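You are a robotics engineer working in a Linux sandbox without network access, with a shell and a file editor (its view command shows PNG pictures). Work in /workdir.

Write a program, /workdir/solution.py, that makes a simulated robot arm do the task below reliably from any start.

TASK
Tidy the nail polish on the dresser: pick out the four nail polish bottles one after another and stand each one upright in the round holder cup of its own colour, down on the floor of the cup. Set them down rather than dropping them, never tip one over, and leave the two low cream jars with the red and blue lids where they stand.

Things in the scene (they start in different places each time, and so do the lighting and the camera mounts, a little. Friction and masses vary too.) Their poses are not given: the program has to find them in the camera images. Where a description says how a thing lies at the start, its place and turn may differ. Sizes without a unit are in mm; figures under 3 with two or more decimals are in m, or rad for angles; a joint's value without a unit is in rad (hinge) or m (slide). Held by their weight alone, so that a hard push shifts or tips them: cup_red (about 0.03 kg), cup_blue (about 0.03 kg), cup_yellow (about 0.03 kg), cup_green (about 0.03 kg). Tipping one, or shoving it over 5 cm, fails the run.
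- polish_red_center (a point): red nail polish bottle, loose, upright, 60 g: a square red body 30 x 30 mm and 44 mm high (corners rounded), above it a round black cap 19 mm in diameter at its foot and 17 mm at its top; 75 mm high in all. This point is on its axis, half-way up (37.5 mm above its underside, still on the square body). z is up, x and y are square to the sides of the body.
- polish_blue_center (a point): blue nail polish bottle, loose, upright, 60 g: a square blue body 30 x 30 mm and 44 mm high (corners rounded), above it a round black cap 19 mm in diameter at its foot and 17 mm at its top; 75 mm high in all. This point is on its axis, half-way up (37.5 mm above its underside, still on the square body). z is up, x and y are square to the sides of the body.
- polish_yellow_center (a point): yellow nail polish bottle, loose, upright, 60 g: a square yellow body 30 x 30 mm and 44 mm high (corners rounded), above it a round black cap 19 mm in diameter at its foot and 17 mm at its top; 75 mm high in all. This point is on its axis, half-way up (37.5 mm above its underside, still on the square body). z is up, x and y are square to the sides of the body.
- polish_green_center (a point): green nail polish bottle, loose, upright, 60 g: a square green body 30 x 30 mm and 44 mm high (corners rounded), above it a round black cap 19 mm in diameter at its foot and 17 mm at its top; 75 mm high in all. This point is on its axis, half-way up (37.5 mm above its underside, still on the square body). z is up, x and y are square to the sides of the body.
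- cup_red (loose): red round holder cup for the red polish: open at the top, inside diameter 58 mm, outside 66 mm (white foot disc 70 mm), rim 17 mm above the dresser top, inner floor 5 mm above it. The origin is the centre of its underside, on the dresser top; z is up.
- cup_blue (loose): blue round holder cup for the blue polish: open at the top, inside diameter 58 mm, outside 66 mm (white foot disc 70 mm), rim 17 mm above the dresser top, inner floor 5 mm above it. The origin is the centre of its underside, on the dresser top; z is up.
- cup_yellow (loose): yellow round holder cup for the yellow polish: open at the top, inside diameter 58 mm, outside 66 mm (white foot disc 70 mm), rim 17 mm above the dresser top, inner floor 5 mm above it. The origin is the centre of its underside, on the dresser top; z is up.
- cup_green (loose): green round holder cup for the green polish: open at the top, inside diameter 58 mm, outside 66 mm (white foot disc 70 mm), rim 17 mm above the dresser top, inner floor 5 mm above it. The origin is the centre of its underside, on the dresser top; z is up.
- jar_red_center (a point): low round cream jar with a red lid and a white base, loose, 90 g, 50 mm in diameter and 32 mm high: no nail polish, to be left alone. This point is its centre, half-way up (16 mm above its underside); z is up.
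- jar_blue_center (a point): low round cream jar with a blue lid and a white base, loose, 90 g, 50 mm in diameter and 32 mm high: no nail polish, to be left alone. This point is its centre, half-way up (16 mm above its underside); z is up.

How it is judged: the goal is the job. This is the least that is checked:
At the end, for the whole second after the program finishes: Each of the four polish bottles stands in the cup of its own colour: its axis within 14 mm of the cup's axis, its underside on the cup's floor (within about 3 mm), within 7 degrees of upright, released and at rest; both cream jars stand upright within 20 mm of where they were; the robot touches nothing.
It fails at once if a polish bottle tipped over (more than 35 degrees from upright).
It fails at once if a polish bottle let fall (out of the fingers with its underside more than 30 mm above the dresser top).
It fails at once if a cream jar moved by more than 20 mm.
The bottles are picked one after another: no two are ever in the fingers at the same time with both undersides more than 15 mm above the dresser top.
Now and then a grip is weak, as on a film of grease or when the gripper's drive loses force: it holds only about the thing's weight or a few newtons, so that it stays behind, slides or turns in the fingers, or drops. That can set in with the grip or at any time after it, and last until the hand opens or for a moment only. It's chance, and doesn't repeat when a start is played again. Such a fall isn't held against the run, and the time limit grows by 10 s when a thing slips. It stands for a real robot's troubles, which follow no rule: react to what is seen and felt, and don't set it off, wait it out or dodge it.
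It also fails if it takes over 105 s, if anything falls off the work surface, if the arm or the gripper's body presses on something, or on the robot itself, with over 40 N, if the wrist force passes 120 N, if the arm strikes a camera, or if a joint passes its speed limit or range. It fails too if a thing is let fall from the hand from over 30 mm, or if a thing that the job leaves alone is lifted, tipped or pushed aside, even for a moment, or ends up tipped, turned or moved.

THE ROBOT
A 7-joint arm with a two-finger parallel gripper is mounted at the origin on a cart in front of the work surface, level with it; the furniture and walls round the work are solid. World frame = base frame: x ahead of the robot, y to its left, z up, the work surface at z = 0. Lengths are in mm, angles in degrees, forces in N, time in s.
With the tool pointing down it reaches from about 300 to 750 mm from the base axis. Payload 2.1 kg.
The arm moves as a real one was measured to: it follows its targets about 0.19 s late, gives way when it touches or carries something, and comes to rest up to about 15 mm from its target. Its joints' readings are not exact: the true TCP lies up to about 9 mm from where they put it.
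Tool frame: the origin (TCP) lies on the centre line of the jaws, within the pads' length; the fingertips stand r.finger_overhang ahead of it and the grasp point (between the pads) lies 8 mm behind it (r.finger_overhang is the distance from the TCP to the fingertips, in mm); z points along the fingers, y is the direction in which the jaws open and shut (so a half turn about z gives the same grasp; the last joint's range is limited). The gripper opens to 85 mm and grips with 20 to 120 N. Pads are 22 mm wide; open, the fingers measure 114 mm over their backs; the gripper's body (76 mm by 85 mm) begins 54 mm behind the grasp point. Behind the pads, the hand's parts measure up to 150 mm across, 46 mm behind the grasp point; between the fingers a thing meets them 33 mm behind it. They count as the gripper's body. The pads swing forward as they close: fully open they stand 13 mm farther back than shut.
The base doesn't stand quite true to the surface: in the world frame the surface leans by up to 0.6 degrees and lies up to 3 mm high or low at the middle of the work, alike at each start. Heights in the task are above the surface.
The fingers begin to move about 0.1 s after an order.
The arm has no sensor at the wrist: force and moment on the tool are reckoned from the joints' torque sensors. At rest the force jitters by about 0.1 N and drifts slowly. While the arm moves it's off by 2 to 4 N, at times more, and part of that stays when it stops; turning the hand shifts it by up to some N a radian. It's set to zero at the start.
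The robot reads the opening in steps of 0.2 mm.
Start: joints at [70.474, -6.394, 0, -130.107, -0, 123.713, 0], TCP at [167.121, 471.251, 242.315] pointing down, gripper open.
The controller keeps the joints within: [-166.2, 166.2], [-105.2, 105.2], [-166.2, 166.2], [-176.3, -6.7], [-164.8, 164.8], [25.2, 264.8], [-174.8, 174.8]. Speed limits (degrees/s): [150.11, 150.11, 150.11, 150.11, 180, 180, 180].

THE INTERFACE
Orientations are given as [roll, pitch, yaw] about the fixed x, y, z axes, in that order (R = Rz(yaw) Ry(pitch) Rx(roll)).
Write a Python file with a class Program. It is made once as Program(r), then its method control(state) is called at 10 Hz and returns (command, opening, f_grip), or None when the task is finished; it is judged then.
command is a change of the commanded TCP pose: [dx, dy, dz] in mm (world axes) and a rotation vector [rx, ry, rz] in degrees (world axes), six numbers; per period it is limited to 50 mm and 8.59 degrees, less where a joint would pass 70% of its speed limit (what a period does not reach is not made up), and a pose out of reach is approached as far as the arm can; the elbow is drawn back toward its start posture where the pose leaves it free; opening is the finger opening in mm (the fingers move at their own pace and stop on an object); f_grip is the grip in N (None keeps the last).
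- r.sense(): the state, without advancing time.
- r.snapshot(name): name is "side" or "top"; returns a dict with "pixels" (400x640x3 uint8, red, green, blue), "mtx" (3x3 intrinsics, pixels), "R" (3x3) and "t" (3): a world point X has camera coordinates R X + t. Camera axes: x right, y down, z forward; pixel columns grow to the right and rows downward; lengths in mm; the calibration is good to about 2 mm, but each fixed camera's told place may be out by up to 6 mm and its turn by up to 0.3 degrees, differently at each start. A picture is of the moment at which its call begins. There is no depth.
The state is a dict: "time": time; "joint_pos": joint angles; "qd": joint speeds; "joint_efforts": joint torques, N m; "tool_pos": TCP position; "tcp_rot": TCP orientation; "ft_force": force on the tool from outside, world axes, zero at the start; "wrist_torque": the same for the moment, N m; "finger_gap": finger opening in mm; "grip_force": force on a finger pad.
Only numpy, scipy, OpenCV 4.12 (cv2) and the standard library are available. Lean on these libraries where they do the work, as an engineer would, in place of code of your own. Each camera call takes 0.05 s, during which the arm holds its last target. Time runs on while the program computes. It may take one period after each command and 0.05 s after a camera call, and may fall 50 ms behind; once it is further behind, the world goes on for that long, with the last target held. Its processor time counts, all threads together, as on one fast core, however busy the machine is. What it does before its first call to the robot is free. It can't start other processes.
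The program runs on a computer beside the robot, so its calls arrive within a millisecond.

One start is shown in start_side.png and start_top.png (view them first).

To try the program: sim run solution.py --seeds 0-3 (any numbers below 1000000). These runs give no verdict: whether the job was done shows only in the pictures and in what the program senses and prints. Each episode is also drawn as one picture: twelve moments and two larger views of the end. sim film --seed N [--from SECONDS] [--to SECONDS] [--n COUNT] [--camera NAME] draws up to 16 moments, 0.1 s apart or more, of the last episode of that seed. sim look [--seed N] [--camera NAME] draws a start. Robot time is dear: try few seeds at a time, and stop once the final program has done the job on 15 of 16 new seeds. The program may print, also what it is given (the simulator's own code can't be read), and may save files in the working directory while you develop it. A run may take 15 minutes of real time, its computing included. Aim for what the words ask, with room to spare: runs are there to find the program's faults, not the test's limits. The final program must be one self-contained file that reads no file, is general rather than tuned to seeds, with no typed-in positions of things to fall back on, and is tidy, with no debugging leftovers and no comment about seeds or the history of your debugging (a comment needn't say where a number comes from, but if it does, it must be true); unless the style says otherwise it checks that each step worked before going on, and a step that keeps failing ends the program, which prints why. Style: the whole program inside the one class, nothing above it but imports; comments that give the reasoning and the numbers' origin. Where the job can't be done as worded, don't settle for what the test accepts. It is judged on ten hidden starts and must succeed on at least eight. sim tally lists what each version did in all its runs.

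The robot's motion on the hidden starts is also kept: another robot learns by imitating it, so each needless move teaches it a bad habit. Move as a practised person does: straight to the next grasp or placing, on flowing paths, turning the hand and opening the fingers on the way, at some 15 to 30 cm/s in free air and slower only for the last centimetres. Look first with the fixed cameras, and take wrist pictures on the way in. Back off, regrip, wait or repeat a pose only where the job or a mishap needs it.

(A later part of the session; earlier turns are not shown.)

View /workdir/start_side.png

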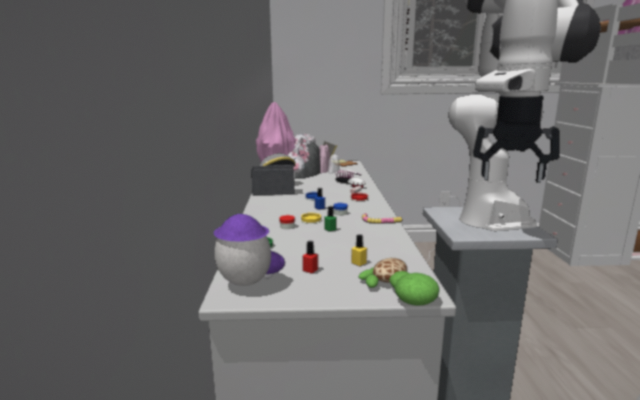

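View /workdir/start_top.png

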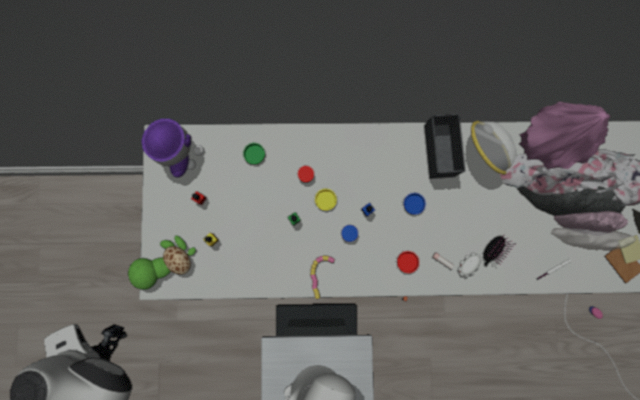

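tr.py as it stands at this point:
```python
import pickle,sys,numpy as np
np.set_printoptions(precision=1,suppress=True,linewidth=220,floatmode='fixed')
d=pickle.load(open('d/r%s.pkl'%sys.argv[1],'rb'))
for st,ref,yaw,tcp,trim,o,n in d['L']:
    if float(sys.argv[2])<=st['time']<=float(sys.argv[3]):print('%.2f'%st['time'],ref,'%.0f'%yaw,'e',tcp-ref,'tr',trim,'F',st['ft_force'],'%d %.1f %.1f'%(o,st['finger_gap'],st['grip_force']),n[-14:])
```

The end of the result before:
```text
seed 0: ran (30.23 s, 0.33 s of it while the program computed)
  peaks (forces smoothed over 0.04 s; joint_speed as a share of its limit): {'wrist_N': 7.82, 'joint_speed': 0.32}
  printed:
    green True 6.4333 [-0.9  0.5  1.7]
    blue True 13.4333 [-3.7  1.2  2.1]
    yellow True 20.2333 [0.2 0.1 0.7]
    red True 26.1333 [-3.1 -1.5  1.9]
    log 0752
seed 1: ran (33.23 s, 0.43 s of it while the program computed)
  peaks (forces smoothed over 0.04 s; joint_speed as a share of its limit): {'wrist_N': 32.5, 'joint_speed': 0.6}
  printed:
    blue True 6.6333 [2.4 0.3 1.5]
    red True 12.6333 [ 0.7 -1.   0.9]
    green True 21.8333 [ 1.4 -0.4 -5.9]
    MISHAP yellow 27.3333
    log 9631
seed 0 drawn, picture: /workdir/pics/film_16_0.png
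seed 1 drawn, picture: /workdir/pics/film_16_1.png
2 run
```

```bash
cd /workdir; python3 tr.py 0752 0 14; echo; python3 tr.py 9631 16 29
```

View /workdir/pics/film_16_1.png

```text
0.00 [171.6 461.4 243.1] 70 e [-5.2 11.0  0.1] tr [ 1.0 -1.6 -0.0] F [0.0 0.0 0.0] 58 85.5 0.0 grasp/approach
0.53 [176.8 450.5 243.0] 70 e [-10.4  21.9   0.1] tr [ 2.1 -3.2 -0.0] F [-0.1  0.0  0.2] 58 85.5 0.0 grasp/approach
0.63 [182.0 439.5 243.0] 70 e [-14.6  31.1  -1.1] tr [ 2.9 -4.8  0.2] F [-0.5  0.8  0.2] 58 73.3 0.0 grasp/approach
0.73 [187.2 428.5 242.9] 70 e [-15.5  35.5  -3.7] tr [ 2.7 -4.9  1.0] F [-0.2  2.1 -1.4] 58 59.2 0.0 grasp/approach
0.83 [198.0 406.0 242.4] 70 e [-19.3  47.6  -5.1] tr [ 2.2 -5.2  2.1] F [-1.1  1.4  0.7] 58 58.0 0.0 grasp/approach
0.93 [209.1 382.7 241.9] 69 e [-22.9  58.9  -4.6] tr [ 1.4 -5.6  3.2] F [-0.6  0.8 -1.2] 58 58.0 0.0 grasp/approach
1.03 [220.7 358.3 241.1] 68 e [-26.3  68.6  -2.8] tr [ 0.3 -6.1  4.1] F [-0.8  1.9 -0.1] 58 58.0 0.0 grasp/approach
1.13 [232.3 334.0 240.0] 67 e [-27.3  73.5  -0.6] tr [-0.9 -6.6  4.7] F [-0.8  2.0 -1.2] 58 58.0 0.0 grasp/approach
1.23 [243.9 309.6 238.8] 66 e [-26.8  74.6   1.8] tr [-2.3 -7.3  5.0] F [-0.5  0.5 -0.9] 58 58.0 0.0 grasp/approach
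1.33 [255.5 285.3 237.1] 65 e [-26.0  73.6   4.2] tr [-3.7 -8.0  4.9] F [-0.6  0.8 -0.3] 58 58.0 0.0 grasp/approach
1.43 [267.1 261.0 235.3] 64 e [-26.1  72.0   6.2] tr [-5.0 -8.6  4.5] F [-0.3  0.7  0.0] 58 58.0 0.0 grasp/approach
1.53 [278.6 236.7 233.1] 63 e [-27.0  70.5   7.7] tr [-6.0 -9.0  4.1] F [-1.5  0.6 -0.3] 58 58.0 0.0 grasp/approach
1.63 [290.2 212.4 230.4] 62 e [-28.4  69.1   8.7] tr [-6.7 -9.3  3.6] F [ 0.4  0.3 -0.1] 58 58.0 0.0 grasp/approach
1.73 [301.7 188.2 227.4] 60 e [-29.9  67.9   9.5] tr [-7.1 -9.5  3.2] F [ 0.8  0.9 -0.8] 58 58.0 0.0 grasp/approach
1.83 [313.3 164.0 223.9] 59 e [-31.3  66.8  10.2] tr [-7.1 -9.5  2.8] F [-0.3  1.1 -0.3] 58 58.0 0.0 grasp/approach
1.93 [324.7 139.9 219.9] 58 e [-32.5  65.6  11.2] tr [-6.9 -9.3  2.5] F [0.2 1.0 0.0] 58 58.0 0.0 grasp/approach
2.03 [336.2 116.0 215.1] 56 e [-33.8  64.3  12.7] tr [-6.4 -9.0  2.3] F [ 0.2  1.0 -0.6] 58 58.0 0.0 grasp/approach
2.13 [347.5  92.1 209.6] 55 e [-35.2  62.9  14.8] tr [-5.5 -8.6  1.9] F [ 0.6  1.2 -1.0] 58 58.0 0.0 grasp/approach
2.23 [358.8  68.4 203.2] 54 e [-37.1  61.4  17.8] tr [-4.2 -7.9  1.5] F [-0.2  0.9 -0.6] 58 58.0 0.0 grasp/approach
2.33 [370.0  45.0 195.7] 53 e [-38.8  60.5  22.3] tr [-2.6 -6.9  0.7] F [ 0.6  0.4 -1.2] 58 58.0 0.0 grasp/approach
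2.43 [381.0  22.0 186.9] 51 e [-39.5  60.6  26.7] tr [-1.0 -5.9 -0.4] F [0.4 0.6 0.8] 58 58.0 0.0 grasp/approach
2.53 [391.6  -0.4 176.2] 50 e [-40.1  61.1  30.3] tr [ 0.6 -4.8 -1.2] F [-0.4  0.3  0.6] 58 58.0 0.0 grasp/approach
2.63 [401.8 -21.8 163.3] 49 e [-40.0  61.3  34.4] tr [ 2.2 -3.9 -1.6] F [ 1.4 -0.2 -0.3] 58 58.0 0.0 grasp/approach
2.73 [411.1 -41.4 147.3] 48 e [-38.0  59.7  40.6] tr [ 3.7 -3.1 -1.7] F [ 0.9 -0.4 -0.5] 58 58.0 0.0 grasp/approach
2.83 [418.8 -57.5 128.3] 47 e [-33.9  54.2  48.5] tr [ 5.1 -2.4 -1.8] F [ 1.1  0.1 -0.1] 58 58.0 0.0 grasp/approach
2.93 [425.1 -71.3 107.5] 47 e [-29.2  47.9  56.3] tr [ 6.1 -1.9 -1.8] F [2.0 0.6 0.5] 58 58.0 0.0 grasp/approach
3.08 [427.2 -75.8  86.7] 46 e [-17.5  28.1  53.8] tr [ 6.9 -1.7 -1.6] F [ 1.5 -0.7 -0.4] 58 58.0 0.0 grasp/approach
3.18 [426.9 -76.0  70.2] 46 e [-9.5 18.3 55.4] tr [ 7.4 -1.8 -1.4] F [ 1.1 -1.1  0.6] 58 58.0 0.0 grasp/approach
3.33 [426.9 -76.0  59.0] 46 e [-2.0  7.2 41.0] tr [ 7.8 -2.4 -1.2] F [ 1.6 -0.3 -0.3] 58 58.0 0.0 grasp/approach
3.43 [426.9 -76.0  50.9] 46 e [-0.3  2.7 33.4] tr [ 8.0 -2.8 -1.1] F [ 0.8 -0.8 -0.8] 58 58.0 0.0 grasp/approach
3.53 [426.9 -76.0  42.9] 46 e [ 0.3  1.3 27.3] tr [ 8.1 -3.0 -1.1] F [ 1.2  0.4 -0.8] 58 58.0 0.0 grasp/approach
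3.63 [426.9 -76.0  36.4] 46 e [ 0.4  0.8 22.3] tr [ 8.0 -3.2 -1.1] F [ 1.7 -1.4 -1.0] 58 58.0 0.0 grasp/approach
3.73 [426.9 -76.0  34.8] 46 e [ 0.6  0.5 14.8] tr [ 7.9 -3.3 -1.1] F [ 1.6  0.1 -1.1] 58 58.0 0.0 grasp/approach
3.83 [426.9 -76.0  34.8] 46 e [0.9 0.1 7.5] tr [ 7.8 -3.3 -1.1] F [ 1.5 -0.9  0.1] 0 58.0 0.0 transfer/grasp
3.93 [426.9 -76.0  34.8] 46 e [ 0.8 -0.8  2.0] tr [ 7.6 -3.1 -1.1] F [ 0.4  0.3 -0.2] 0 58.0 0.0 transfer/grasp
4.03 [426.9 -76.0  34.8] 46 e [ 0.8 -1.5 -0.9] tr [ 7.6 -3.1 -1.1] F [ 0.9  0.7 -0.1] 0 44.7 0.0 transfer/grasp
4.13 [426.9 -76.0  37.8] 46 e [ 1.4 -2.2 -4.4] tr [ 7.4 -2.8 -0.8] F [-2.2  1.5 15.7] 0 29.8 13.9 nsfer/approach
4.33 [426.9 -76.0  46.8] 46 e [  2.9  -2.3 -12.8] tr [ 6.9 -2.4 -0.8] F [ 1.3  0.3 -1.4] 0 29.2 40.5 nsfer/approach
4.43 [427.2 -76.0  55.7] 46 e [  2.5  -2.1 -21.9] tr [ 6.4 -2.1 -0.5] F [ 1.0  0.2 -0.6] 0 29.2 40.6 nsfer/approach
4.53 [432.4 -75.9  61.6] 46 e [ -1.9  -2.2 -27.0] tr [ 5.6 -1.6 -0.5] F [ 1.1 -0.4 -1.3] 0 29.2 40.6 nsfer/approach
4.63 [445.2 -75.9  66.1] 46 e [-12.3  -3.1 -27.7] tr [ 4.4 -1.1 -0.5] F [ 0.3 -0.2 -1.8] 0 29.2 40.6 nsfer/approach
4.73 [464.7 -75.8  68.8] 46 e [-28.6  -3.1 -24.1] tr [ 2.8 -0.5  0.3] F [ 0.6 -0.4 -1.7] 0 29.2 40.6 nsfer/approach
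4.83 [490.0 -75.7  69.8] 46 e [-48.6  -2.0 -17.7] tr [ 1.6 -0.1  1.9] F [ 0.3 -0.5 -1.6] 0 29.2 40.6 nsfer/approach
4.93 [516.2 -75.5  69.5] 46 e [-64.5  -0.7  -9.5] tr [ 1.2 -0.1  3.4] F [ 0.2  0.2 -2.2] 0 29.2 40.5 nsfer/approach
5.03 [537.3 -75.4  68.2] 46 e [-69.8   0.6   0.7] tr [ 1.2 -0.2  3.4] F [ 0.7 -0.6 -0.2] 0 29.2 40.5 nsfer/approach
5.13 [552.2 -75.4  66.0] 46 e [-63.8   0.9  11.2] tr [ 1.2 -0.4  2.0] F [ 0.3 -0.6 -0.6] 0 29.2 40.5 nsfer/approach
5.23 [560.9 -75.3  63.1] 46 e [-49.8   0.7  18.7] tr [ 1.2 -0.6  0.4] F [ 1.6 -0.2 -0.4] 0 29.2 40.5 nsfer/approach
5.38 [564.4 -75.2  60.1] 46 e [-25.2   0.0  18.4] tr [ 0.9 -0.5 -1.2] F [2.0 0.4 0.6] 0 29.2 40.5 nsfer/approach
5.48 [565.1 -75.2  55.7] 46 e [-15.2  -0.5  15.7] tr [ 0.6 -0.4 -2.1] F [ 1.7 -0.3 -1.1] 0 29.2 40.5 nsfer/approach
5.63 [565.1 -75.2  51.2] 46 e [-6.2 -1.4  9.3] tr [ 1.1 -0.1 -1.6] F [ 1.0  0.1 -1.0] 0 29.2 40.5 nsfer/approach
5.73 [565.1 -75.2  46.7] 46 e [-4.0 -1.8  8.3] tr [ 1.9  0.3 -1.2] F [ 2.1 -1.0  0.2] 0 29.2 40.5 nsfer/approach
5.83 [565.1 -75.2  42.2] 46 e [-3.5 -1.8  8.5] tr [ 2.7  0.6 -1.0] F [ 1.3  0.4 -1.0] 0 29.2 40.5 nsfer/approach
5.93 [565.1 -75.2  39.0] 46 e [-3.5 -1.5  8.2] tr [ 3.4  0.9 -1.0] F [ 1.7 -0.8 -0.7] 0 29.2 40.5 nsfer/approach
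6.03 [565.1 -75.2  38.9] 46 e [-3.5 -0.9  5.2] tr [ 4.1  1.1 -1.0] F [ 1.4  0.2 -0.7] 0 29.2 40.5 nsfer/approach
6.13 [565.1 -75.2  37.4] 46 e [-3.6 -0.3  3.5] tr [ 4.8  1.2 -1.0] F [ 1.1 -0.4 -1.4] 0 29.2 40.5 fer/touch_down
6.23 [565.1 -75.2  35.9] 46 e [-2.0  0.2  5.0] tr [ 5.2  1.1 -1.0] F [ 2.0 -1.1 -0.5] 0 29.2 40.6 fer/touch_down
6.33 [565.1 -75.2  34.4] 46 e [-1.3  0.4  6.3] tr [ 5.5  1.0 -1.0] F [ 1.4 -0.2  0.4] 0 29.2 40.7 fer/touch_down
6.43 [565.1 -75.2  34.4] 46 e [-0.9  0.5  6.2] tr [ 5.5  1.0 -1.0] F [ 0.5 -0.6  2.9] 58 29.2 41.1 ansfer/release
6.53 [565.1 -75.2  34.4] 46 e [-0.6  0.5  6.2] tr [ 5.5  1.0 -1.0] F [ 0.1 -0.9  4.0] 58 29.2 41.1 ansfer/release
6.63 [565.1 -75.2  37.5] 46 e [-1.1  1.1  1.6] tr [ 5.7  0.8 -1.8] F [ 1.1 -0.2  0.4] 58 42.4 0.0 grasp/approach
6.73 [565.1 -75.2  46.4] 46 e [-1.8  2.0 -9.9] tr [ 6.1  0.4 -2.2] F [ 1.6  0.0 -0.4] 58 56.9 0.0 grasp/approach
6.83 [565.1 -75.2  61.4] 46 e [ -1.8   2.6 -26.2] tr [ 6.5 -0.1 -2.2] F [ 0.6 -0.0 -1.1] 58 58.0 0.0 grasp/approach
6.93 [565.1 -75.2  80.6] 46 e [ -0.0   2.6 -44.3] tr [ 6.5 -0.6 -2.2] F [ 0.5  0.2 -0.5] 58 58.0 0.0 grasp/approach
7.03 [564.5 -77.6  95.3] 45 e [  4.9   3.8 -54.7] tr [ 5.6 -0.9 -2.2] F [ 1.1 -1.0 -2.7] 58 58.0 0.0 grasp/approach
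7.13 [562.7 -84.8 105.7] 44 e [ 11.1   9.9 -55.1] tr [ 4.0 -1.0 -2.2] F [ 1.2  0.3 -1.2] 58 58.0 0.0 grasp/approach
7.23 [559.4 -97.6 112.9] 42 e [ 16.6  21.9 -46.9] tr [ 2.4 -0.7 -2.2] F [ 2.4  0.6 -1.9] 58 58.0 0.0 grasp/approach
7.33 [ 554.4 -117.4  116.4] 41 e [ 21.9  39.0 -33.4] tr [ 0.8  0.4 -2.0] F [ 1.1  0.1 -1.0] 58 58.0 0.0 grasp/approach
7.43 [ 548.1 -142.6  116.5] 38 e [ 27.2  57.3 -18.9] tr [-0.8  1.5 -1.3] F [ 2.6 -0.2 -0.5] 58 58.0 0.0 grasp/approach
7.53 [ 541.5 -168.7  116.5] 36 e [30.2 70.1 -9.4] tr [-2.4  2.4 -0.4] F [2.9 1.5 0.3] 58 58.0 0.0 grasp/approach
7.63 [ 534.8 -194.9  116.5] 34 e [30.3 75.9 -5.4] tr [-4.0  3.0  0.6] F [ 1.7  1.3 -0.1] 58 58.0 0.0 grasp/approach
7.73 [ 528.2 -221.1  116.5] 31 e [28.2 76.5 -5.1] tr [-5.6  3.4  1.6] F [ 2.1  0.9 -0.5] 58 58.0 0.0 grasp/approach
7.83 [ 521.6 -247.3  116.5] 29 e [25.4 75.2 -5.8] tr [-6.8  3.7  2.8] F [2.6 0.2 0.2] 58 58.0 0.0 grasp/approach
7.93 [ 515.0 -273.4  116.5] 26 e [22.1 74.2 -5.6] tr [-7.3  3.9  3.9] F [ 2.7 -0.1 -0.8] 58 58.0 0.0 grasp/approach
8.03 [ 508.4 -299.6  116.5] 24 e [18.0 74.3 -5.3] tr [-7.2  3.8  4.9] F [ 3.2 -0.7 -0.6] 58 58.0 0.0 grasp/approach
8.13 [ 501.8 -325.8  116.5] 22 e [13.9 75.3 -3.9] tr [-6.2  3.6  5.7] F [ 2.3 -1.2 -0.9] 58 58.0 0.0 grasp/approach
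8.23 [ 495.3 -351.3  116.5] 20 e [10.5 76.0 -0.3] tr [-4.6  3.1  5.8] F [ 2.0 -2.0 -0.2] 58 58.0 0.0 grasp/approach
8.33 [ 490.2 -371.6  113.4] 18 e [ 7.0 71.1  7.1] tr [-3.0  2.6  5.0] F [ 2.7 -1.9  0.7] 58 58.0 0.0 grasp/approach
8.43 [ 486.1 -383.8  106.2] 16 e [ 4.0 59.4 17.0] tr [-1.4  2.1  3.5] F [ 2.7 -2.0  0.0] 58 58.0 0.0 grasp/approach
8.58 [ 484.1 -391.4   96.1] 15 e [-1.7 33.5 26.7] tr [0.2 1.7 1.9] F [ 2.4 -3.1 -0.7] 58 58.0 0.0 grasp/approach
8.68 [ 483.3 -393.3   82.2] 14 e [-3.5 21.7 35.3] tr [1.8 1.6 0.6] F [ 2.5 -2.3 -0.1] 58 58.0 0.0 grasp/approach
8.83 [ 483.3 -393.3   67.6] 14 e [-6.4  8.9 37.1] tr [3.4 1.5 0.3] F [ 2.4 -2.3  0.3] 58 58.0 0.0 grasp/approach
8.93 [ 483.3 -393.3   59.7] 14 e [-7.4  6.0 34.8] tr [5.0 0.9 0.3] F [ 2.0 -3.0  0.4] 58 58.0 0.0 grasp/approach
9.03 [ 483.3 -393.3   59.7] 14 e [-6.7  5.8 22.8] tr [ 6.4 -0.3  0.3] F [ 2.5 -3.6  0.1] 58 58.0 0.0 grasp/approach
9.13 [ 483.3 -393.3   59.7] 14 e [-5.0  6.2 10.3] tr [ 7.4 -1.5  0.3] F [ 2.6 -1.9 -0.2] 58 58.0 0.0 grasp/approach
9.23 [ 483.3 -393.3   59.7] 14 e [-3.2  6.2  1.0] tr [ 8.1 -2.7  0.3] F [ 2.2 -2.3 -0.6] 58 58.0 0.0 grasp/approach
9.33 [ 483.3 -393.3   51.7] 14 e [-1.3  5.2  5.2] tr [ 8.3 -3.8  0.9] F [ 3.1 -1.7 -0.2] 58 58.0 0.0 grasp/approach
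9.43 [ 483.3 -393.3   43.7] 14 e [ 0.6  3.7 13.5] tr [ 8.2 -4.5  1.4] F [ 1.9 -2.1 -0.7] 58 58.0 0.0 grasp/approach
9.53 [ 483.3 -393.3   38.6] 14 e [ 1.9  2.1 18.9] tr [ 7.9 -4.9  1.4] F [ 3.3 -2.5 -0.3] 58 58.0 0.0 grasp/approach
9.63 [ 483.3 -393.3   37.7] 14 e [ 2.5  0.9 17.0] tr [ 7.4 -5.1  1.4] F [ 2.4 -2.3  0.3] 58 58.0 0.0 grasp/approach
9.73 [ 483.3 -393.3   37.7] 14 e [ 2.5  0.1 11.1] tr [ 6.9 -5.1  1.4] F [ 3.4 -2.9  0.0] 58 58.0 0.0 transfer/grasp
9.83 [ 483.3 -393.3   37.7] 14 e [ 2.2 -0.2  5.0] tr [ 6.4 -5.1  1.2] F [ 3.6 -2.3  0.4] 0 58.0 0.0 transfer/grasp
9.93 [ 483.3 -393.3   37.7] 14 e [ 2.1 -0.2  1.1] tr [ 6.0 -5.1  1.1] F [ 2.5 -3.0  1.1] 0 58.0 0.0 transfer/grasp
10.03 [ 483.3 -393.3   37.7] 14 e [ 2.5 -0.2  0.1] tr [ 6.0 -5.1  1.1] F [ 2.0 -3.0  0.3] 0 44.7 0.0 transfer/grasp
10.13 [ 483.3 -393.3   40.7] 14 e [ 3.3 -0.2 -3.2] tr [ 5.4 -5.0  1.0] F [ 0.8  0.3 14.7] 0 29.8 15.7 nsfer/approach
10.33 [ 483.3 -393.3   49.6] 14 e [  4.1  -0.5 -11.4] tr [ 4.6 -4.8  1.0] F [ 3.0 -2.8 -0.7] 0 29.2 40.0 nsfer/approach
10.43 [ 483.3 -393.1   57.4] 14 e [  3.8  -0.9 -19.4] tr [ 3.8 -4.6  1.0] F [ 3.2 -2.7 -0.9] 0 29.2 40.0 nsfer/approach
10.53 [ 484.2 -388.1   62.1] 14 e [  2.7  -6.5 -23.6] tr [ 3.1 -4.3  1.0] F [ 2.6 -2.2 -1.6] 0 29.2 40.0 nsfer/approach
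10.63 [ 486.6 -376.1   65.9] 14 e [  1.0 -19.9 -24.3] tr [ 2.2 -3.8  1.0] F [ 3.1 -2.8 -1.6] 0 29.2 40.0 nsfer/approach
10.73 [ 491.5 -358.0   68.8] 14 e [ -1.4 -38.9 -21.4] tr [ 0.8 -3.6  1.8] F [ 2.1 -2.8 -1.3] 0 29.2 40.0 nsfer/approach
10.83 [ 500.3 -335.0   71.0] 14 e [ -6.8 -58.5 -17.6] tr [-0.8 -3.7  2.9] F [ 2.5 -3.4 -0.6] 0 29.2 40.0 nsfer/approach
10.93 [ 513.4 -311.5   72.1] 14 e [-16.8 -71.5 -14.3] tr [-2.4 -3.4  4.3] F [ 2.0 -4.0 -2.4] 0 29.2 40.0 nsfer/approach
11.03 [ 530.6 -290.7   72.5] 14 e [-29.3 -74.6 -11.1] tr [-4.0 -2.8  5.7] F [ 1.8 -3.7 -1.5] 0 29.2 40.0 nsfer/approach
11.13 [ 551.4 -273.5   72.5] 14 e [-41.6 -68.2  -7.7] tr [-5.6 -1.9  6.9] F [ 1.5 -3.4 -0.6] 0 29.2 40.0 nsfer/approach
11.23 [ 575.0 -260.6   71.9] 14 e [-52.3 -55.0  -3.8] tr [-7.2 -0.7  7.7] F [ 1.7 -2.7 -1.2] 0 29.2 40.0 nsfer/approach
11.33 [ 599.7 -252.0   70.8] 14 e [-61.4 -38.6   0.1] tr [-8.0  0.1  8.0] F [ 1.8 -2.2 -1.1] 0 29.2 40.0 nsfer/approach
11.43 [ 620.3 -247.5   69.1] 14 e [-67.0 -20.5   4.7] tr [-7.7 -0.4  7.8] F [ 2.6 -1.5 -2.1] 0 29.2 40.0 nsfer/approach
11.53 [ 635.0 -245.6   67.0] 14 e [-64.8  -5.8  11.2] tr [-6.9 -2.0  6.5] F [ 2.3 -1.1 -0.0] 0 29.2 40.0 nsfer/approach
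11.63 [ 643.7 -244.8   64.8] 14 e [-54.5   3.1  16.8] tr [-6.4 -3.6  4.9] F [ 2.0 -2.0 -0.0] 0 29.2 40.0 nsfer/approach
11.78 [ 648.0 -244.6   62.6] 14 e [-33.4   6.2  17.5] tr [-6.4 -5.2  3.3] F [ 4.3 -1.7 -0.8] 0 29.2 40.0 nsfer/approach
11.88 [ 649.0 -244.5   59.0] 14 e [-24.2   4.0  15.9] tr [-5.4 -6.3  1.9] F [ 3.6 -2.5 -0.3] 0 29.2 40.0 nsfer/approach
12.03 [ 649.0 -244.5   59.0] 14 e [-14.4   0.2   7.1] tr [-3.9 -6.4  1.9] F [ 2.8 -2.9 -1.6] 0 29.2 40.0 nsfer/approach
12.13 [ 649.0 -244.5   59.0] 14 e [-10.7  -1.3   2.3] tr [-2.3 -6.1  2.4] F [ 2.7 -2.4 -0.8] 0 29.2 40.0 nsfer/approach
12.23 [ 649.0 -244.5   59.0] 14 e [-8.3 -2.3 -1.0] tr [-0.7 -5.6  2.8] F [ 2.4 -2.1 -0.9] 0 29.2 40.0 nsfer/approach
12.33 [ 649.0 -244.5   59.0] 14 e [-6.5 -3.1 -2.1] tr [ 0.6 -5.0  3.3] F [ 1.8 -1.3 -0.5] 0 29.2 40.0 nsfer/approach
12.43 [ 649.0 -244.5   59.0] 14 e [-4.9 -3.7 -1.4] tr [ 1.6 -4.3  3.5] F [ 2.1 -1.7 -1.4] 0 29.2 40.0 nsfer/approach
12.53 [ 649.0 -244.5   59.0] 14 e [-3.4 -4.1 -0.1] tr [ 2.3 -3.4  3.6] F [ 3.0 -1.7 -1.4] 0 29.2 40.0 nsfer/approach
12.63 [ 649.0 -244.5   59.0] 14 e [-2.1 -3.9  1.1] tr [ 2.7 -2.7  3.3] F [ 2.6 -1.9 -1.3] 0 29.2 40.0 nsfer/approach
12.73 [ 649.0 -244.5   59.0] 14 e [-1.0 -3.3  1.7] tr [ 2.9 -2.0  3.0] F [ 2.7 -2.0 -1.3] 0 29.2 40.0 nsfer/approach
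12.83 [ 649.0 -244.5   54.5] 14 e [-0.3 -2.4  6.1] tr [ 3.0 -1.5  2.7] F [ 3.5 -2.1 -1.1] 0 29.2 40.0 nsfer/approach
12.93 [ 649.0 -244.5   50.0] 14 e [ 0.2 -1.5 10.2] tr [ 2.9 -1.2  2.4] F [ 3.0 -2.7 -0.7] 0 29.2 40.0 nsfer/approach
13.03 [ 649.0 -244.5   45.5] 14 e [ 0.0 -0.7 13.2] tr [ 2.9 -1.1  2.4] F [ 3.4 -2.9 -0.5] 0 29.2 40.0 nsfer/approach
13.13 [ 649.0 -244.5   42.0] 14 e [-0.9  0.1 13.5] tr [ 3.1 -1.1  2.4] F [ 3.0 -2.7 -0.2] 0 29.2 40.0 nsfer/approach
13.23 [ 649.0 -244.5   41.6] 14 e [-2.2  0.7  9.5] tr [ 3.6 -1.3  2.4] F [ 3.1 -2.8 -0.6] 0 29.2 40.0 nsfer/approach
13.33 [ 649.0 -244.5   40.1] 14 e [-3.4  1.1  6.5] tr [ 4.2 -1.5  2.4] F [ 1.3 -2.7 -0.5] 0 29.2 40.0 fer/touch_down
13.43 [ 649.0 -244.5   40.1] 14 e [-3.7  1.2  3.6] tr [ 4.2 -1.5  2.4] F [-1.7 -0.0  6.3] 58 29.2 40.9 ansfer/release
13.53 [ 649.0 -244.5   40.1] 14 e [-2.8  0.9  4.0] tr [ 4.2 -1.5  2.4] F [ 1.7 -1.3 -0.3] 58 29.2 40.1 ansfer/release
13.63 [ 649.0 -244.5   43.1] 14 e [-2.7  0.9  0.3] tr [ 4.8 -1.7  1.9] F [ 2.0 -2.5 -0.1] 58 42.4 0.0 grasp/approach
13.73 [ 649.0 -244.5   52.1] 14 e [-2.6  0.8 -9.0] tr [ 5.3 -1.8  1.3] F [ 2.4 -2.3 -0.2] 58 56.9 0.0 grasp/approach
13.83 [ 649.0 -244.5   67.1] 14 e [ -2.1   0.6 -23.6] tr [ 5.7 -2.0  0.9] F [ 2.1 -2.3 -0.5] 58 58.0 0.0 grasp/approach
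13.93 [ 649.0 -244.0   84.6] 14 e [ -0.1  -0.5 -39.2] tr [ 5.7 -2.0  0.9] F [ 1.2 -2.4 -1.1] 58 58.0 0.0 grasp/approach

16.03 [690.5 140.2  33.9] 69 e [ 0.0  0.1 17.2] tr [4.9 3.5 1.9] F [-1.2 -0.1  1.3] 58 58.0 0.0 grasp/approach
16.13 [690.5 140.2  33.9] 69 e [-2.0 -0.5 10.4] tr [5.3 3.6 1.9] F [ 0.5 -0.2 -0.2] 58 58.0 0.0 transfer/grasp
16.23 [690.5 140.2  33.9] 69 e [-3.0 -0.7  4.3] tr [5.9 3.8 1.9] F [0.1 0.6 0.5] 58 58.0 0.0 transfer/grasp
16.33 [690.5 140.2  33.9] 69 e [-3.0 -0.6  1.0] tr [6.6 3.9 1.7] F [ 0.3  0.7 -0.0] 58 58.0 0.0 transfer/grasp
16.43 [690.5 140.2  33.9] 69 e [-2.2 -0.3  0.5] tr [7.0 4.0 1.7] F [0.1 0.0 0.4] 0 58.0 0.0 transfer/grasp
16.53 [690.5 140.2  33.9] 69 e [-1.2 -0.0  1.2] tr [7.3 4.0 1.4] F [-0.3  0.8  0.3] 0 58.0 0.0 transfer/grasp
16.63 [690.5 140.2  33.9] 69 e [-0.3  0.2  1.9] tr [7.3 4.0 1.4] F [-0.4  1.1  0.3] 0 44.7 0.0 transfer/grasp
16.73 [690.5 140.2  36.9] 69 e [ 0.6  0.1 -1.0] tr [7.2 3.9 1.0] F [-4.9 -0.1 17.1] 0 30.0 22.4 nsfer/approach
16.93 [690.5 140.2  45.9] 69 e [ 1.5  0.3 -9.6] tr [6.9 3.8 0.6] F [-0.9  0.1  1.4] 0 29.2 46.1 nsfer/approach
17.03 [690.5 140.2  56.5] 69 e [  1.5   0.4 -20.2] tr [6.6 3.8 0.6] F [-0.3 -0.0 -0.7] 0 29.8 13.6 nsfer/approach
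17.13 [689.1 138.2  62.2] 69 e [  3.5   2.6 -25.3] tr [6.1 3.6 0.6] F [-3.5  0.4 -1.4] 0 29.8 12.4 nsfer/approach
17.23 [683.5 130.2  66.8] 69 e [  9.7  11.2 -28.2] tr [5.6 3.4 0.6] F [-7.7  0.5 -3.1] 0 29.8 12.4 nsfer/approach
17.33 [674.0 116.7  70.1] 69 e [ 19.8  25.5 -28.4] tr [5.0 3.2 1.9] F [-4.9  0.7 -3.9] 0 29.8 12.4 nsfer/approach
17.43 [661.0  98.0  72.3] 69 e [ 33.4  42.7 -25.1] tr [4.7 3.7 3.5] F [-0.1  1.5 -1.9] 0 29.8 12.4 nsfer/approach
17.53 [645.7  76.0  73.5] 69 e [ 47.7  57.3 -18.7] tr [3.9 4.9 5.1] F [ 1.2  2.5 -1.2] 0 29.8 12.4 nsfer/approach
17.63 [630.2  53.9  73.9] 69 e [ 56.7  65.1 -12.2] tr [2.5 6.1 6.5] F [ 0.9  2.0 -1.2] 0 29.8 12.4 nsfer/approach
17.73 [614.8  31.7  73.9] 69 e [61.8 67.8 -7.3] tr [0.9 7.5 7.5] F [ 1.4  1.3 -0.6] 0 29.8 12.4 nsfer/approach
17.83 [599.3   9.6  73.9] 69 e [63.5 67.6 -4.4] tr [-0.7  9.0  8.2] F [1.5 1.8 0.1] 0 29.8 12.4 nsfer/approach
17.93 [583.8 -12.5  73.9] 69 e [62.5 66.7 -2.9] tr [-2.3 10.5  8.7] F [-0.2  1.7 -0.1] 0 29.8 12.4 nsfer/approach
18.03 [568.4 -34.7  73.9] 69 e [60.2 66.6 -2.2] tr [-3.9 11.7  9.1] F [ 1.0  1.8 -1.2] 0 29.8 12.4 nsfer/approach
18.13 [552.9 -56.8  73.9] 69 e [57.2 67.6 -1.8] tr [-5.1 12.6  9.4] F [ 1.4  1.1 -1.3] 0 29.8 12.4 nsfer/approach
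18.23 [537.5 -78.9  73.9] 69 e [54.1 69.0 -1.4] tr [-5.9 13.1  9.6] F [ 1.2  0.9 -0.7] 0 29.8 12.4 nsfer/approach
18.33 [ 522.0 -101.1   73.9] 69 e [51.3 70.1 -0.9] tr [-6.1 13.3  9.7] F [ 0.1  1.3 -0.5] 0 29.8 12.4 nsfer/approach
18.43 [ 506.6 -123.2   73.9] 69 e [48.7 70.8 -0.4] tr [-5.9 13.1  9.7] F [ 0.2  1.0 -1.4] 0 29.8 12.4 nsfer/approach
18.53 [ 491.1 -145.4   73.9] 69 e [46.7 70.9  0.2] tr [-5.5 12.8  9.6] F [ 0.9  0.6 -0.5] 0 29.8 12.4 nsfer/approach
18.63 [ 475.7 -167.5   73.8] 69 e [45.1 70.7  0.7] tr [-4.8 12.3  9.5] F [ 1.4  1.0 -0.4] 0 29.8 12.4 nsfer/approach
18.73 [ 460.2 -189.6   73.3] 69 e [44.0 70.3  1.7] tr [-4.0 11.8  9.2] F [ 0.2  0.5 -1.6] 0 29.8 12.4 nsfer/approach
18.83 [ 446.1 -209.8   72.0] 69 e [41.9 68.0  3.1] tr [-3.2 11.2  8.9] F [ 0.5  0.2 -0.1] 0 29.8 12.4 nsfer/approach
18.93 [ 435.5 -225.1   70.1] 69 e [36.8 60.8  5.0] tr [-2.4 10.6  8.6] F [ 0.7 -0.4 -0.7] 0 29.8 12.4 nsfer/approach
19.03 [ 428.3 -235.7   67.8] 69 e [28.5 49.7  6.9] tr [-1.5 10.0  8.3] F [ 0.1  0.3 -1.2] 0 29.8 12.4 nsfer/approach
19.18 [ 424.7 -240.9   65.3] 69 e [12.9 28.1  7.7] tr [-0.6  9.4  8.0] F [-0.3  0.3 -0.5] 0 29.8 12.4 nsfer/approach
19.28 [ 423.2 -242.9   62.0] 69 e [ 7.0 20.1  9.6] tr [0.4 8.8 7.6] F [ 1.8  0.1 -1.5] 0 29.8 12.4 nsfer/approach
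19.43 [ 423.2 -242.9   60.5] 69 e [ 1.0 12.5  9.3] tr [1.5 8.1 7.4] F [ 0.3  0.1 -1.2] 0 29.8 12.4 nsfer/approach
19.53 [ 423.2 -242.9   60.5] 69 e [-0.6 10.5  8.5] tr [2.2 6.7 6.9] F [ 0.5 -0.2 -1.3] 0 29.8 12.4 nsfer/approach
19.63 [ 423.2 -242.9   60.5] 69 e [-1.3  9.6  8.0] tr [2.6 5.1 6.0] F [ 0.3  0.6 -0.8] 0 29.8 12.4 nsfer/approach
19.73 [ 423.2 -242.9   60.5] 69 e [-1.3  9.0  7.7] tr [2.9 3.5 4.6] F [-0.4  0.4 -0.7] 0 29.8 12.4 nsfer/approach
19.83 [ 423.2 -242.9   60.5] 69 e [-1.2  8.5  7.1] tr [3.1 1.9 3.2] F [-0.1  0.1 -0.8] 0 29.8 12.4 nsfer/approach
19.93 [ 423.2 -242.9   60.5] 69 e [-1.4  7.7  6.2] tr [3.4 0.3 2.0] F [ 0.2  0.2 -0.6] 0 29.8 12.4 nsfer/approach
20.03 [ 423.2 -242.9   60.5] 69 e [-1.9  6.6  4.8] tr [ 3.8 -1.0  1.0] F [ 0.1  0.2 -0.5] 0 29.8 12.4 nsfer/approach
20.13 [ 423.2 -242.9   60.5] 69 e [-2.6  5.5  3.3] tr [ 4.3 -2.1  0.3] F [ 0.2  1.1 -0.9] 0 29.8 12.4 nsfer/approach
20.23 [ 423.2 -242.9   60.5] 69 e [-3.1  4.5  1.8] tr [ 4.9 -3.0 -0.0] F [-0.3  0.6 -0.9] 0 29.8 12.4 nsfer/approach
20.33 [ 423.2 -242.9   60.5] 69 e [-3.2  3.7  0.7] tr [ 5.6 -3.8 -0.2] F [ 0.1  0.9 -1.6] 0 29.8 12.4 nsfer/approach
20.43 [ 423.2 -242.9   60.5] 69 e [-2.7  2.9  0.1] tr [ 6.1 -4.3 -0.2] F [ 0.5  0.9 -1.7] 0 29.8 12.4 nsfer/approach
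20.53 [ 423.2 -242.9   56.0] 69 e [-1.8  2.1  4.3] tr [ 6.5 -4.8 -0.1] F [ 0.7  0.5 -0.5] 0 29.8 12.4 nsfer/approach
20.63 [ 423.2 -242.9   51.5] 69 e [-0.9  1.6  8.6] tr [ 6.6 -5.1 -0.1] F [ 0.4 -0.5 -0.2] 0 29.8 12.4 nsfer/approach
20.73 [ 423.2 -242.9   47.0] 69 e [-0.2  1.2 12.3] tr [ 6.7 -5.3 -0.1] F [-0.3 -0.2  0.8] 0 29.8 12.4 nsfer/approach
20.83 [ 423.2 -242.9   43.4] 69 e [ 0.1  0.9 13.2] tr [ 6.7 -5.5 -0.1] F [-0.2 -0.2 -0.0] 0 29.8 12.4 nsfer/approach
20.93 [ 423.2 -242.9   43.1] 69 e [0.1 0.7 9.4] tr [ 6.6 -5.6 -0.1] F [ 0.2  0.6 -0.0] 0 29.8 12.4 nsfer/approach
21.03 [ 423.2 -242.9   41.6] 69 e [-0.1  0.6  6.1] tr [ 6.7 -5.8 -0.1] F [ 0.0  0.4 -0.5] 0 29.8 12.4 fer/touch_down
21.13 [ 423.2 -242.9   40.1] 69 e [-0.3  0.5  3.7] tr [ 6.7 -5.9 -0.1] F [ 0.2 -0.2 -1.0] 0 29.8 12.4 fer/touch_down
21.23 [ 423.2 -242.9   38.6] 69 e [-0.0  0.4  3.0] tr [ 6.8 -6.0 -0.1] F [ 1.0  0.2 -0.6] 0 29.8 12.4 fer/touch_down
21.33 [ 423.2 -242.9   37.1] 69 e [0.4 0.2 3.3] tr [ 6.7 -6.0 -0.1] F [ 0.4  0.9 -0.3] 0 29.8 12.4 fer/touch_down
21.43 [ 423.2 -242.9   35.6] 69 e [0.8 0.1 3.9] tr [ 6.5 -6.0 -0.1] F [0.1 0.7 1.1] 0 29.8 12.5 fer/touch_down
21.53 [ 423.2 -242.9   34.1] 69 e [1.1 0.0 5.1] tr [ 6.3 -6.0 -0.1] F [-0.2  1.1  2.1] 0 29.8 12.4 fer/touch_down
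21.63 [ 423.2 -242.9   32.6] 69 e [ 1.4 -0.1  6.4] tr [ 6.0 -6.0 -0.1] F [-0.3  0.8  2.1] 0 29.8 12.4 fer/touch_down
21.73 [ 423.2 -242.9   31.1] 69 e [ 1.4 -0.2  7.3] tr [ 5.7 -5.9 -0.1] F [-0.3  1.0  2.1] 0 29.8 12.4 fer/touch_down
21.83 [ 423.2 -242.9   31.1] 69 e [ 1.4 -0.4  6.1] tr [ 5.7 -5.9 -0.1] F [0.3 1.6 2.5] 58 29.8 12.4 ansfer/release
21.93 [ 423.2 -242.9   31.1] 69 e [ 1.8 -0.6  5.6] tr [ 5.7 -5.9 -0.1] F [-2.0  1.6  6.7] 58 29.4 41.8 ansfer/release
22.03 [ 423.2 -242.9   34.1] 69 e [ 1.5 -0.6  1.4] tr [ 5.5 -5.8 -0.8] F [0.1 0.5 0.3] 58 42.6 0.0 grasp/approach
22.13 [ 423.2 -242.9   43.1] 69 e [ 0.9 -0.5 -9.4] tr [ 5.3 -5.7 -1.3] F [0.1 0.4 0.2] 58 56.9 0.0 grasp/approach
22.23 [ 423.2 -242.9   58.1] 69 e [  0.5  -0.5 -25.4] tr [ 5.2 -5.6 -1.3] F [0.4 0.3 0.1] 58 58.0 0.0 grasp/approach
22.33 [ 423.2 -242.9   77.3] 69 e [  1.4  -1.3 -43.9] tr [ 4.9 -5.4 -1.3] F [ 0.3  1.0 -0.1] 58 58.0 0.0 grasp/approach
22.43 [ 425.1 -241.5   92.2] 68 e [  2.5  -4.6 -54.8] tr [ 4.0 -4.7 -1.3] F [-0.8  1.0 -1.6] 58 58.0 0.0 grasp/approach
22.53 [ 431.1 -237.2  102.7] 65 e [ -0.9 -10.0 -55.6] tr [ 2.6 -3.8 -1.3] F [-0.2  1.2 -1.9] 58 58.0 0.0 grasp/approach
22.63 [ 441.6 -229.6  110.0] 62 e [ -9.2 -17.8 -47.3] tr [ 1.0 -3.0 -1.3] F [ 0.1  0.4 -1.2] 58 58.0 0.0 grasp/approach
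22.73 [ 458.0 -217.8  113.5] 59 e [-22.9 -28.1 -33.5] tr [-0.6 -2.5 -0.6] F [ 0.5 -0.9 -0.4] 58 58.0 0.0 grasp/approach
22.83 [ 479.0 -202.7  113.7] 55 e [-39.8 -38.6 -18.8] tr [-2.2 -1.8  0.8] F [-0.0 -0.6 -0.2] 58 58.0 0.0 grasp/approach
22.93 [ 500.9 -186.9  113.7] 51 e [-53.9 -45.7  -8.5] tr [-3.1 -1.0  1.8] F [-0.6 -0.4  1.0] 58 58.0 0.0 grasp/approach
23.03 [ 522.9 -171.2  113.7] 47 e [-62.8 -47.8  -2.2] tr [-3.4 -0.7  2.2] F [-1.8 -0.2  0.9] 58 58.0 0.0 grasp/approach
23.13 [ 544.8 -155.4  113.7] 42 e [-67.9 -45.7   2.4] tr [-3.2 -1.0  1.8] F [-1.5 -0.2 -0.2] 58 58.0 0.0 grasp/approach
23.23 [ 566.7 -139.6  113.7] 38 e [-70.2 -42.4   5.4] tr [-2.5 -2.0  0.7] F [-1.8  0.0 -0.0] 58 58.0 0.0 grasp/approach
23.33 [ 588.6 -123.9  113.7] 33 e [-71.1 -40.2   6.7] tr [-1.5 -3.4 -0.6] F [-1.7  0.1  0.5] 58 58.0 0.0 grasp/approach
23.43 [ 610.5 -108.1  113.7] 28 e [-71.6 -39.8   6.5] tr [-0.5 -4.8 -1.8] F [-0.6  0.7 -0.1] 58 58.0 0.0 grasp/approach
23.53 [632.4 -92.3 113.7] 24 e [-71.7 -41.1   5.3] tr [ 0.4 -6.2 -2.8] F [-1.1  0.3 -0.3] 58 58.0 0.0 grasp/approach
23.63 [654.4 -76.5 113.7] 20 e [-71.5 -42.8   3.6] tr [ 1.2 -7.2 -3.5] F [-1.6 -0.2  0.5] 58 58.0 0.0 grasp/approach
23.73 [675.3 -61.5 113.5] 16 e [-70.1 -43.5   2.3] tr [ 1.8 -8.1 -3.9] F [-2.7 -0.3 -0.6] 58 58.0 0.0 grasp/approach
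23.83 [691.6 -49.8 109.8] 13 e [-64.0 -40.5   4.7] tr [ 2.3 -8.7 -4.0] F [-1.5 -1.0  0.3] 58 58.0 0.0 grasp/approach
23.93 [701.9 -42.1 102.5] 10 e [-52.5 -33.3  11.1] tr [ 2.6 -9.3 -3.9] F [-1.6  0.2  0.1] 58 58.0 0.0 grasp/approach
24.08 [707.8 -37.9  91.9] 7 e [-30.3 -19.2  18.4] tr [ 2.9 -9.5 -3.4] F [-1.9 -0.3 -0.3] 58 58.0 0.0 grasp/approach
24.18 [709.4 -36.5  77.1] 6 e [-19.9 -13.3  27.9] tr [ 3.3 -9.4 -2.5] F [-2.3  0.6  1.2] 58 58.0 0.0 grasp/approach
24.33 [709.4 -36.5  63.2] 6 e [-15.7  -9.1  30.5] tr [ 4.9 -8.4 -1.2] F [-19.9   0.9   4.8] 58 58.0 0.0 grasp/approach
24.43 [709.4 -36.5  56.7] 6 e [-16.2  -8.7  30.3] tr [ 6.5 -7.0 -0.3] F [-20.3   0.8   5.0] 58 58.0 0.0 grasp/approach
24.53 [709.4 -36.5  56.7] 6 e [-17.3  -8.8  21.8] tr [ 8.1 -5.4 -0.1] F [-19.3   0.7   5.4] 58 58.0 0.0 grasp/approach
24.63 [709.4 -36.5  56.7] 6 e [-18.8  -8.8  12.3] tr [ 9.7 -3.8 -0.1] F [-20.7   0.2   4.7] 58 58.0 0.0 grasp/approach
24.73 [709.4 -36.5  56.7] 6 e [-19.4  -8.6   5.5] tr [11.3 -2.2 -0.5] F [-24.1  -0.1   5.4] 58 58.0 0.0 grasp/approach
24.83 [709.4 -36.5  56.7] 6 e [-19.4  -8.3   2.6] tr [12.9 -0.6 -1.1] F [-23.5  -0.8   4.0] 58 58.0 0.0 grasp/approach
24.93 [709.4 -36.5  56.7] 6 e [-19.0  -7.9   1.6] tr [14.5  1.0 -1.4] F [-24.3  -1.1   3.8] 58 58.0 0.0 grasp/approach
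25.03 [709.4 -36.5  56.7] 6 e [-18.5  -7.5   1.2] tr [16.1  2.5 -1.6] F [-26.8  -1.5   3.9] 58 58.0 0.0 grasp/approach
25.13 [709.4 -36.5  56.7] 6 e [-17.9  -7.0   0.9] tr [17.7  3.9 -1.8] F [-29.2  -1.2   4.3] 58 58.0 0.0 grasp/approach
25.23 [709.4 -36.5  56.7] 6 e [-17.3  -6.6   0.7] tr [19.3  5.2 -1.9] F [-31.2  -1.3   4.9] 58 58.0 0.0 grasp/approach
25.33 [709.4 -36.5  56.7] 6 e [-16.5  -6.3   0.4] tr [20.9  6.5 -2.0] F [-31.7  -1.7   4.4] 58 58.0 0.0 grasp/approach
25.43 [709.4 -36.5  56.7] 6 e [-15.6  -6.0   0.0] tr [22.5  7.7 -2.0] F [-32.6  -2.4   4.5] 58 58.0 0.0 grasp/approach
25.53 [709.4 -36.5  56.7] 6 e [-14.8  -5.7  -0.3] tr [24.1  8.9 -2.0] F [-33.3  -2.7   3.8] 58 58.0 0.0 grasp/approach
25.63 [709.4 -36.5  56.7] 6 e [-14.1  -5.5  -0.6] tr [25.0 10.0 -1.8] F [-34.2  -3.4   3.9] 58 58.0 0.0 grasp/approach
25.73 [709.4 -36.5  56.7] 6 e [-13.5  -5.2  -0.8] tr [25.0 11.0 -1.7] F [-34.3  -3.3   4.2] 58 58.0 0.0 grasp/approach
25.83 [709.4 -36.5  56.7] 6 e [-12.9  -5.0  -1.0] tr [25.0 12.0 -1.5] F [-34.7  -3.1   4.1] 58 58.0 0.0 grasp/approach
25.93 [709.4 -36.5  56.7] 6 e [-12.3  -4.9  -1.3] tr [25.0 13.0 -1.2] F [-33.9  -3.5   3.5] 58 58.0 0.0 grasp/approach
26.03 [709.4 -36.5  56.7] 6 e [-11.6  -4.8  -1.6] tr [25.0 13.9 -0.9] F [-32.8  -5.1   3.1] 58 58.0 0.0 grasp/approach
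26.13 [709.4 -36.5  56.7] 6 e [-10.9  -4.7  -1.9] tr [25.0 14.9 -0.5] F [-33.2  -5.5   2.4] 58 58.0 0.0 grasp/approach
26.23 [709.4 -36.5  56.7] 6 e [-10.3  -4.6  -2.2] tr [25.0 15.8 -0.1] F [-32.1  -5.1   1.9] 58 58.0 0.0 grasp/approach
26.33 [709.4 -36.5  56.7] 6 e [-9.9 -4.5 -2.4] tr [25.0 16.7  0.4] F [-30.8  -5.6   1.7] 58 58.0 0.0 grasp/approach
26.43 [709.4 -36.5  56.7] 6 e [-9.6 -4.1 -2.5] tr [25.0 17.5  0.9] F [-30.8  -6.5   1.4] 58 58.0 0.0 grasp/approach
26.53 [709.4 -36.5  56.7] 6 e [-9.3 -3.9 -2.6] tr [25.0 18.3  1.4] F [-30.4  -6.9   1.0] 58 58.0 0.0 grasp/approach
26.63 [709.4 -36.5  56.7] 6 e [-9.3 -3.4 -2.7] tr [25.0 19.0  2.0] F [-31.1  -6.4   1.5] 58 58.0 0.0 grasp/approach
26.73 [709.4 -36.5  56.7] 6 e [-9.3 -2.4 -2.8] tr [25.0 19.5  2.5] F [-31.1  -6.7   1.6] 58 58.0 0.0 grasp/approach
26.83 [709.4 -36.5  56.7] 6 e [-9.3 -1.7 -2.9] tr [25.0 19.8  3.1] F [-31.0  -6.6   1.9] 58 58.0 0.0 grasp/approach
26.93 [709.4 -36.5  56.7] 6 e [-9.3 -1.2 -2.9] tr [25.0 20.0  3.7] F [-30.9  -6.9   1.0] 58 58.0 0.0 grasp/approach
27.03 [709.4 -36.5  56.7] 6 e [-9.3 -1.0 -2.9] tr [25.0 20.2  4.3] F [-31.2  -6.4   0.9] 58 58.0 0.0 grasp/approach
27.13 [709.4 -36.5  56.7] 6 e [-9.3 -0.8 -2.9] tr [25.0 20.4  4.8] F [-30.9  -7.0   0.7] 58 58.0 0.0 grasp/approach
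27.23 [709.4 -36.5  56.7] 6 e [-9.3 -0.7 -2.9] tr [25.0 20.5  5.4] F [-30.9  -7.1   0.6] 58 58.0 0.0 grasp/approach
27.33 [709.4 -36.5  56.7] 6 e [-9.2 -0.7 -2.9] tr [25.0 20.7  6.0] F [-31.1  -7.1   0.6] 58 58.0 0.0 
27.43 [709.4 -36.5  56.7] 6 e [-9.2 -0.6 -2.9] tr [25.0 20.8  6.6] F [-31.1  -6.8   0.5] 58 58.0 0.0 
27.53 [709.4 -36.5  56.7] 6 e [-9.2 -0.5 -2.9] tr [25.0 20.9  7.1] F [-31.1  -7.0   0.4] 58 58.0 0.0 
27.63 [709.4 -36.5  56.7] 6 e [-9.2 -0.5 -2.9] tr [25.0 21.0  7.7] F [-31.1  -7.0   0.4] 58 58.0 0.0 
27.73 [709.4 -36.5  56.7] 6 e [-9.2 -0.5 -2.9] tr [25.0 21.1  8.3] F [-31.0  -7.1   0.5] 58 58.0 0.0 
27.83 [709.4 -36.5  56.7] 6 e [-9.2 -0.5 -2.9] tr [25.0 21.2  8.9] F [-30.9  -7.1   0.5] 58 58.0 0.0 
27.93 [709.4 -36.5  56.7] 6 e [-9.2 -0.5 -2.9] tr [25.0 21.3  9.4] F [-30.9  -7.1   0.4] 58 58.0 0.0 
28.03 [709.4 -36.5  56.7] 6 e [-9.2 -0.5 -2.9] tr [25.0 21.4 10.0] F [-30.7  -7.2   0.4] 58 58.0 0.0 
28.13 [709.4 -36.5  56.7] 6 e [-9.2 -0.5 -2.9] tr [25.0 21.4 10.0] F [-30.7  -7.2   0.4] 58 58.0 0.0 release
28.23 [709.4 -36.5  59.7] 6 e [-9.2 -0.4 -5.9] tr [25.0 21.5 10.6] F [-30.6  -7.3   0.3] 58 58.0 0.0 move
28.33 [709.4 -36.5  68.7] 6 e [ -9.2  -0.3 -14.9] tr [25.0 21.5 11.2] F [-31.3  -7.2   0.4] 58 58.0 0.0 move
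28.43 [709.3 -36.5  83.9] 6 e [ -9.1   0.2 -30.0] tr [25.0 21.5 11.4] F [-31.0  -7.4  -1.5] 58 58.0 0.0 move
28.53 [708.5 -35.7 104.8] 6 e [ -8.1  -0.1 -50.5] tr [25.0 21.3 11.4] F [-33.0  -6.8  -5.5] 58 58.0 0.0 move
28.63 [705.0 -32.8 130.5] 6 e [ -5.0  -0.9 -74.6] tr [25.0 20.8 11.6] F [-31.0  -3.8  -8.7] 58 58.0 0.0 move
28.73 [698.1 -26.8 154.7] 6 e [  0.8  -2.1 -91.7] tr [25.0 19.2 12.1] F [-31.7  -1.2  -9.9] 58 58.0 0.0 move
28.83 [688.3 -18.4 173.1] 6 e [  9.3  -4.9 -93.8] tr [25.0 17.6 12.6] F [-33.0   0.1 -10.0] 58 58.0 0.0 move
28.93 [675.7  -7.6 186.6] 6 e [ 21.9 -10.2 -81.1] tr [25.0 16.0 13.7] F [-26.2   0.0  -7.8] 58 58.0 0.0 move
```

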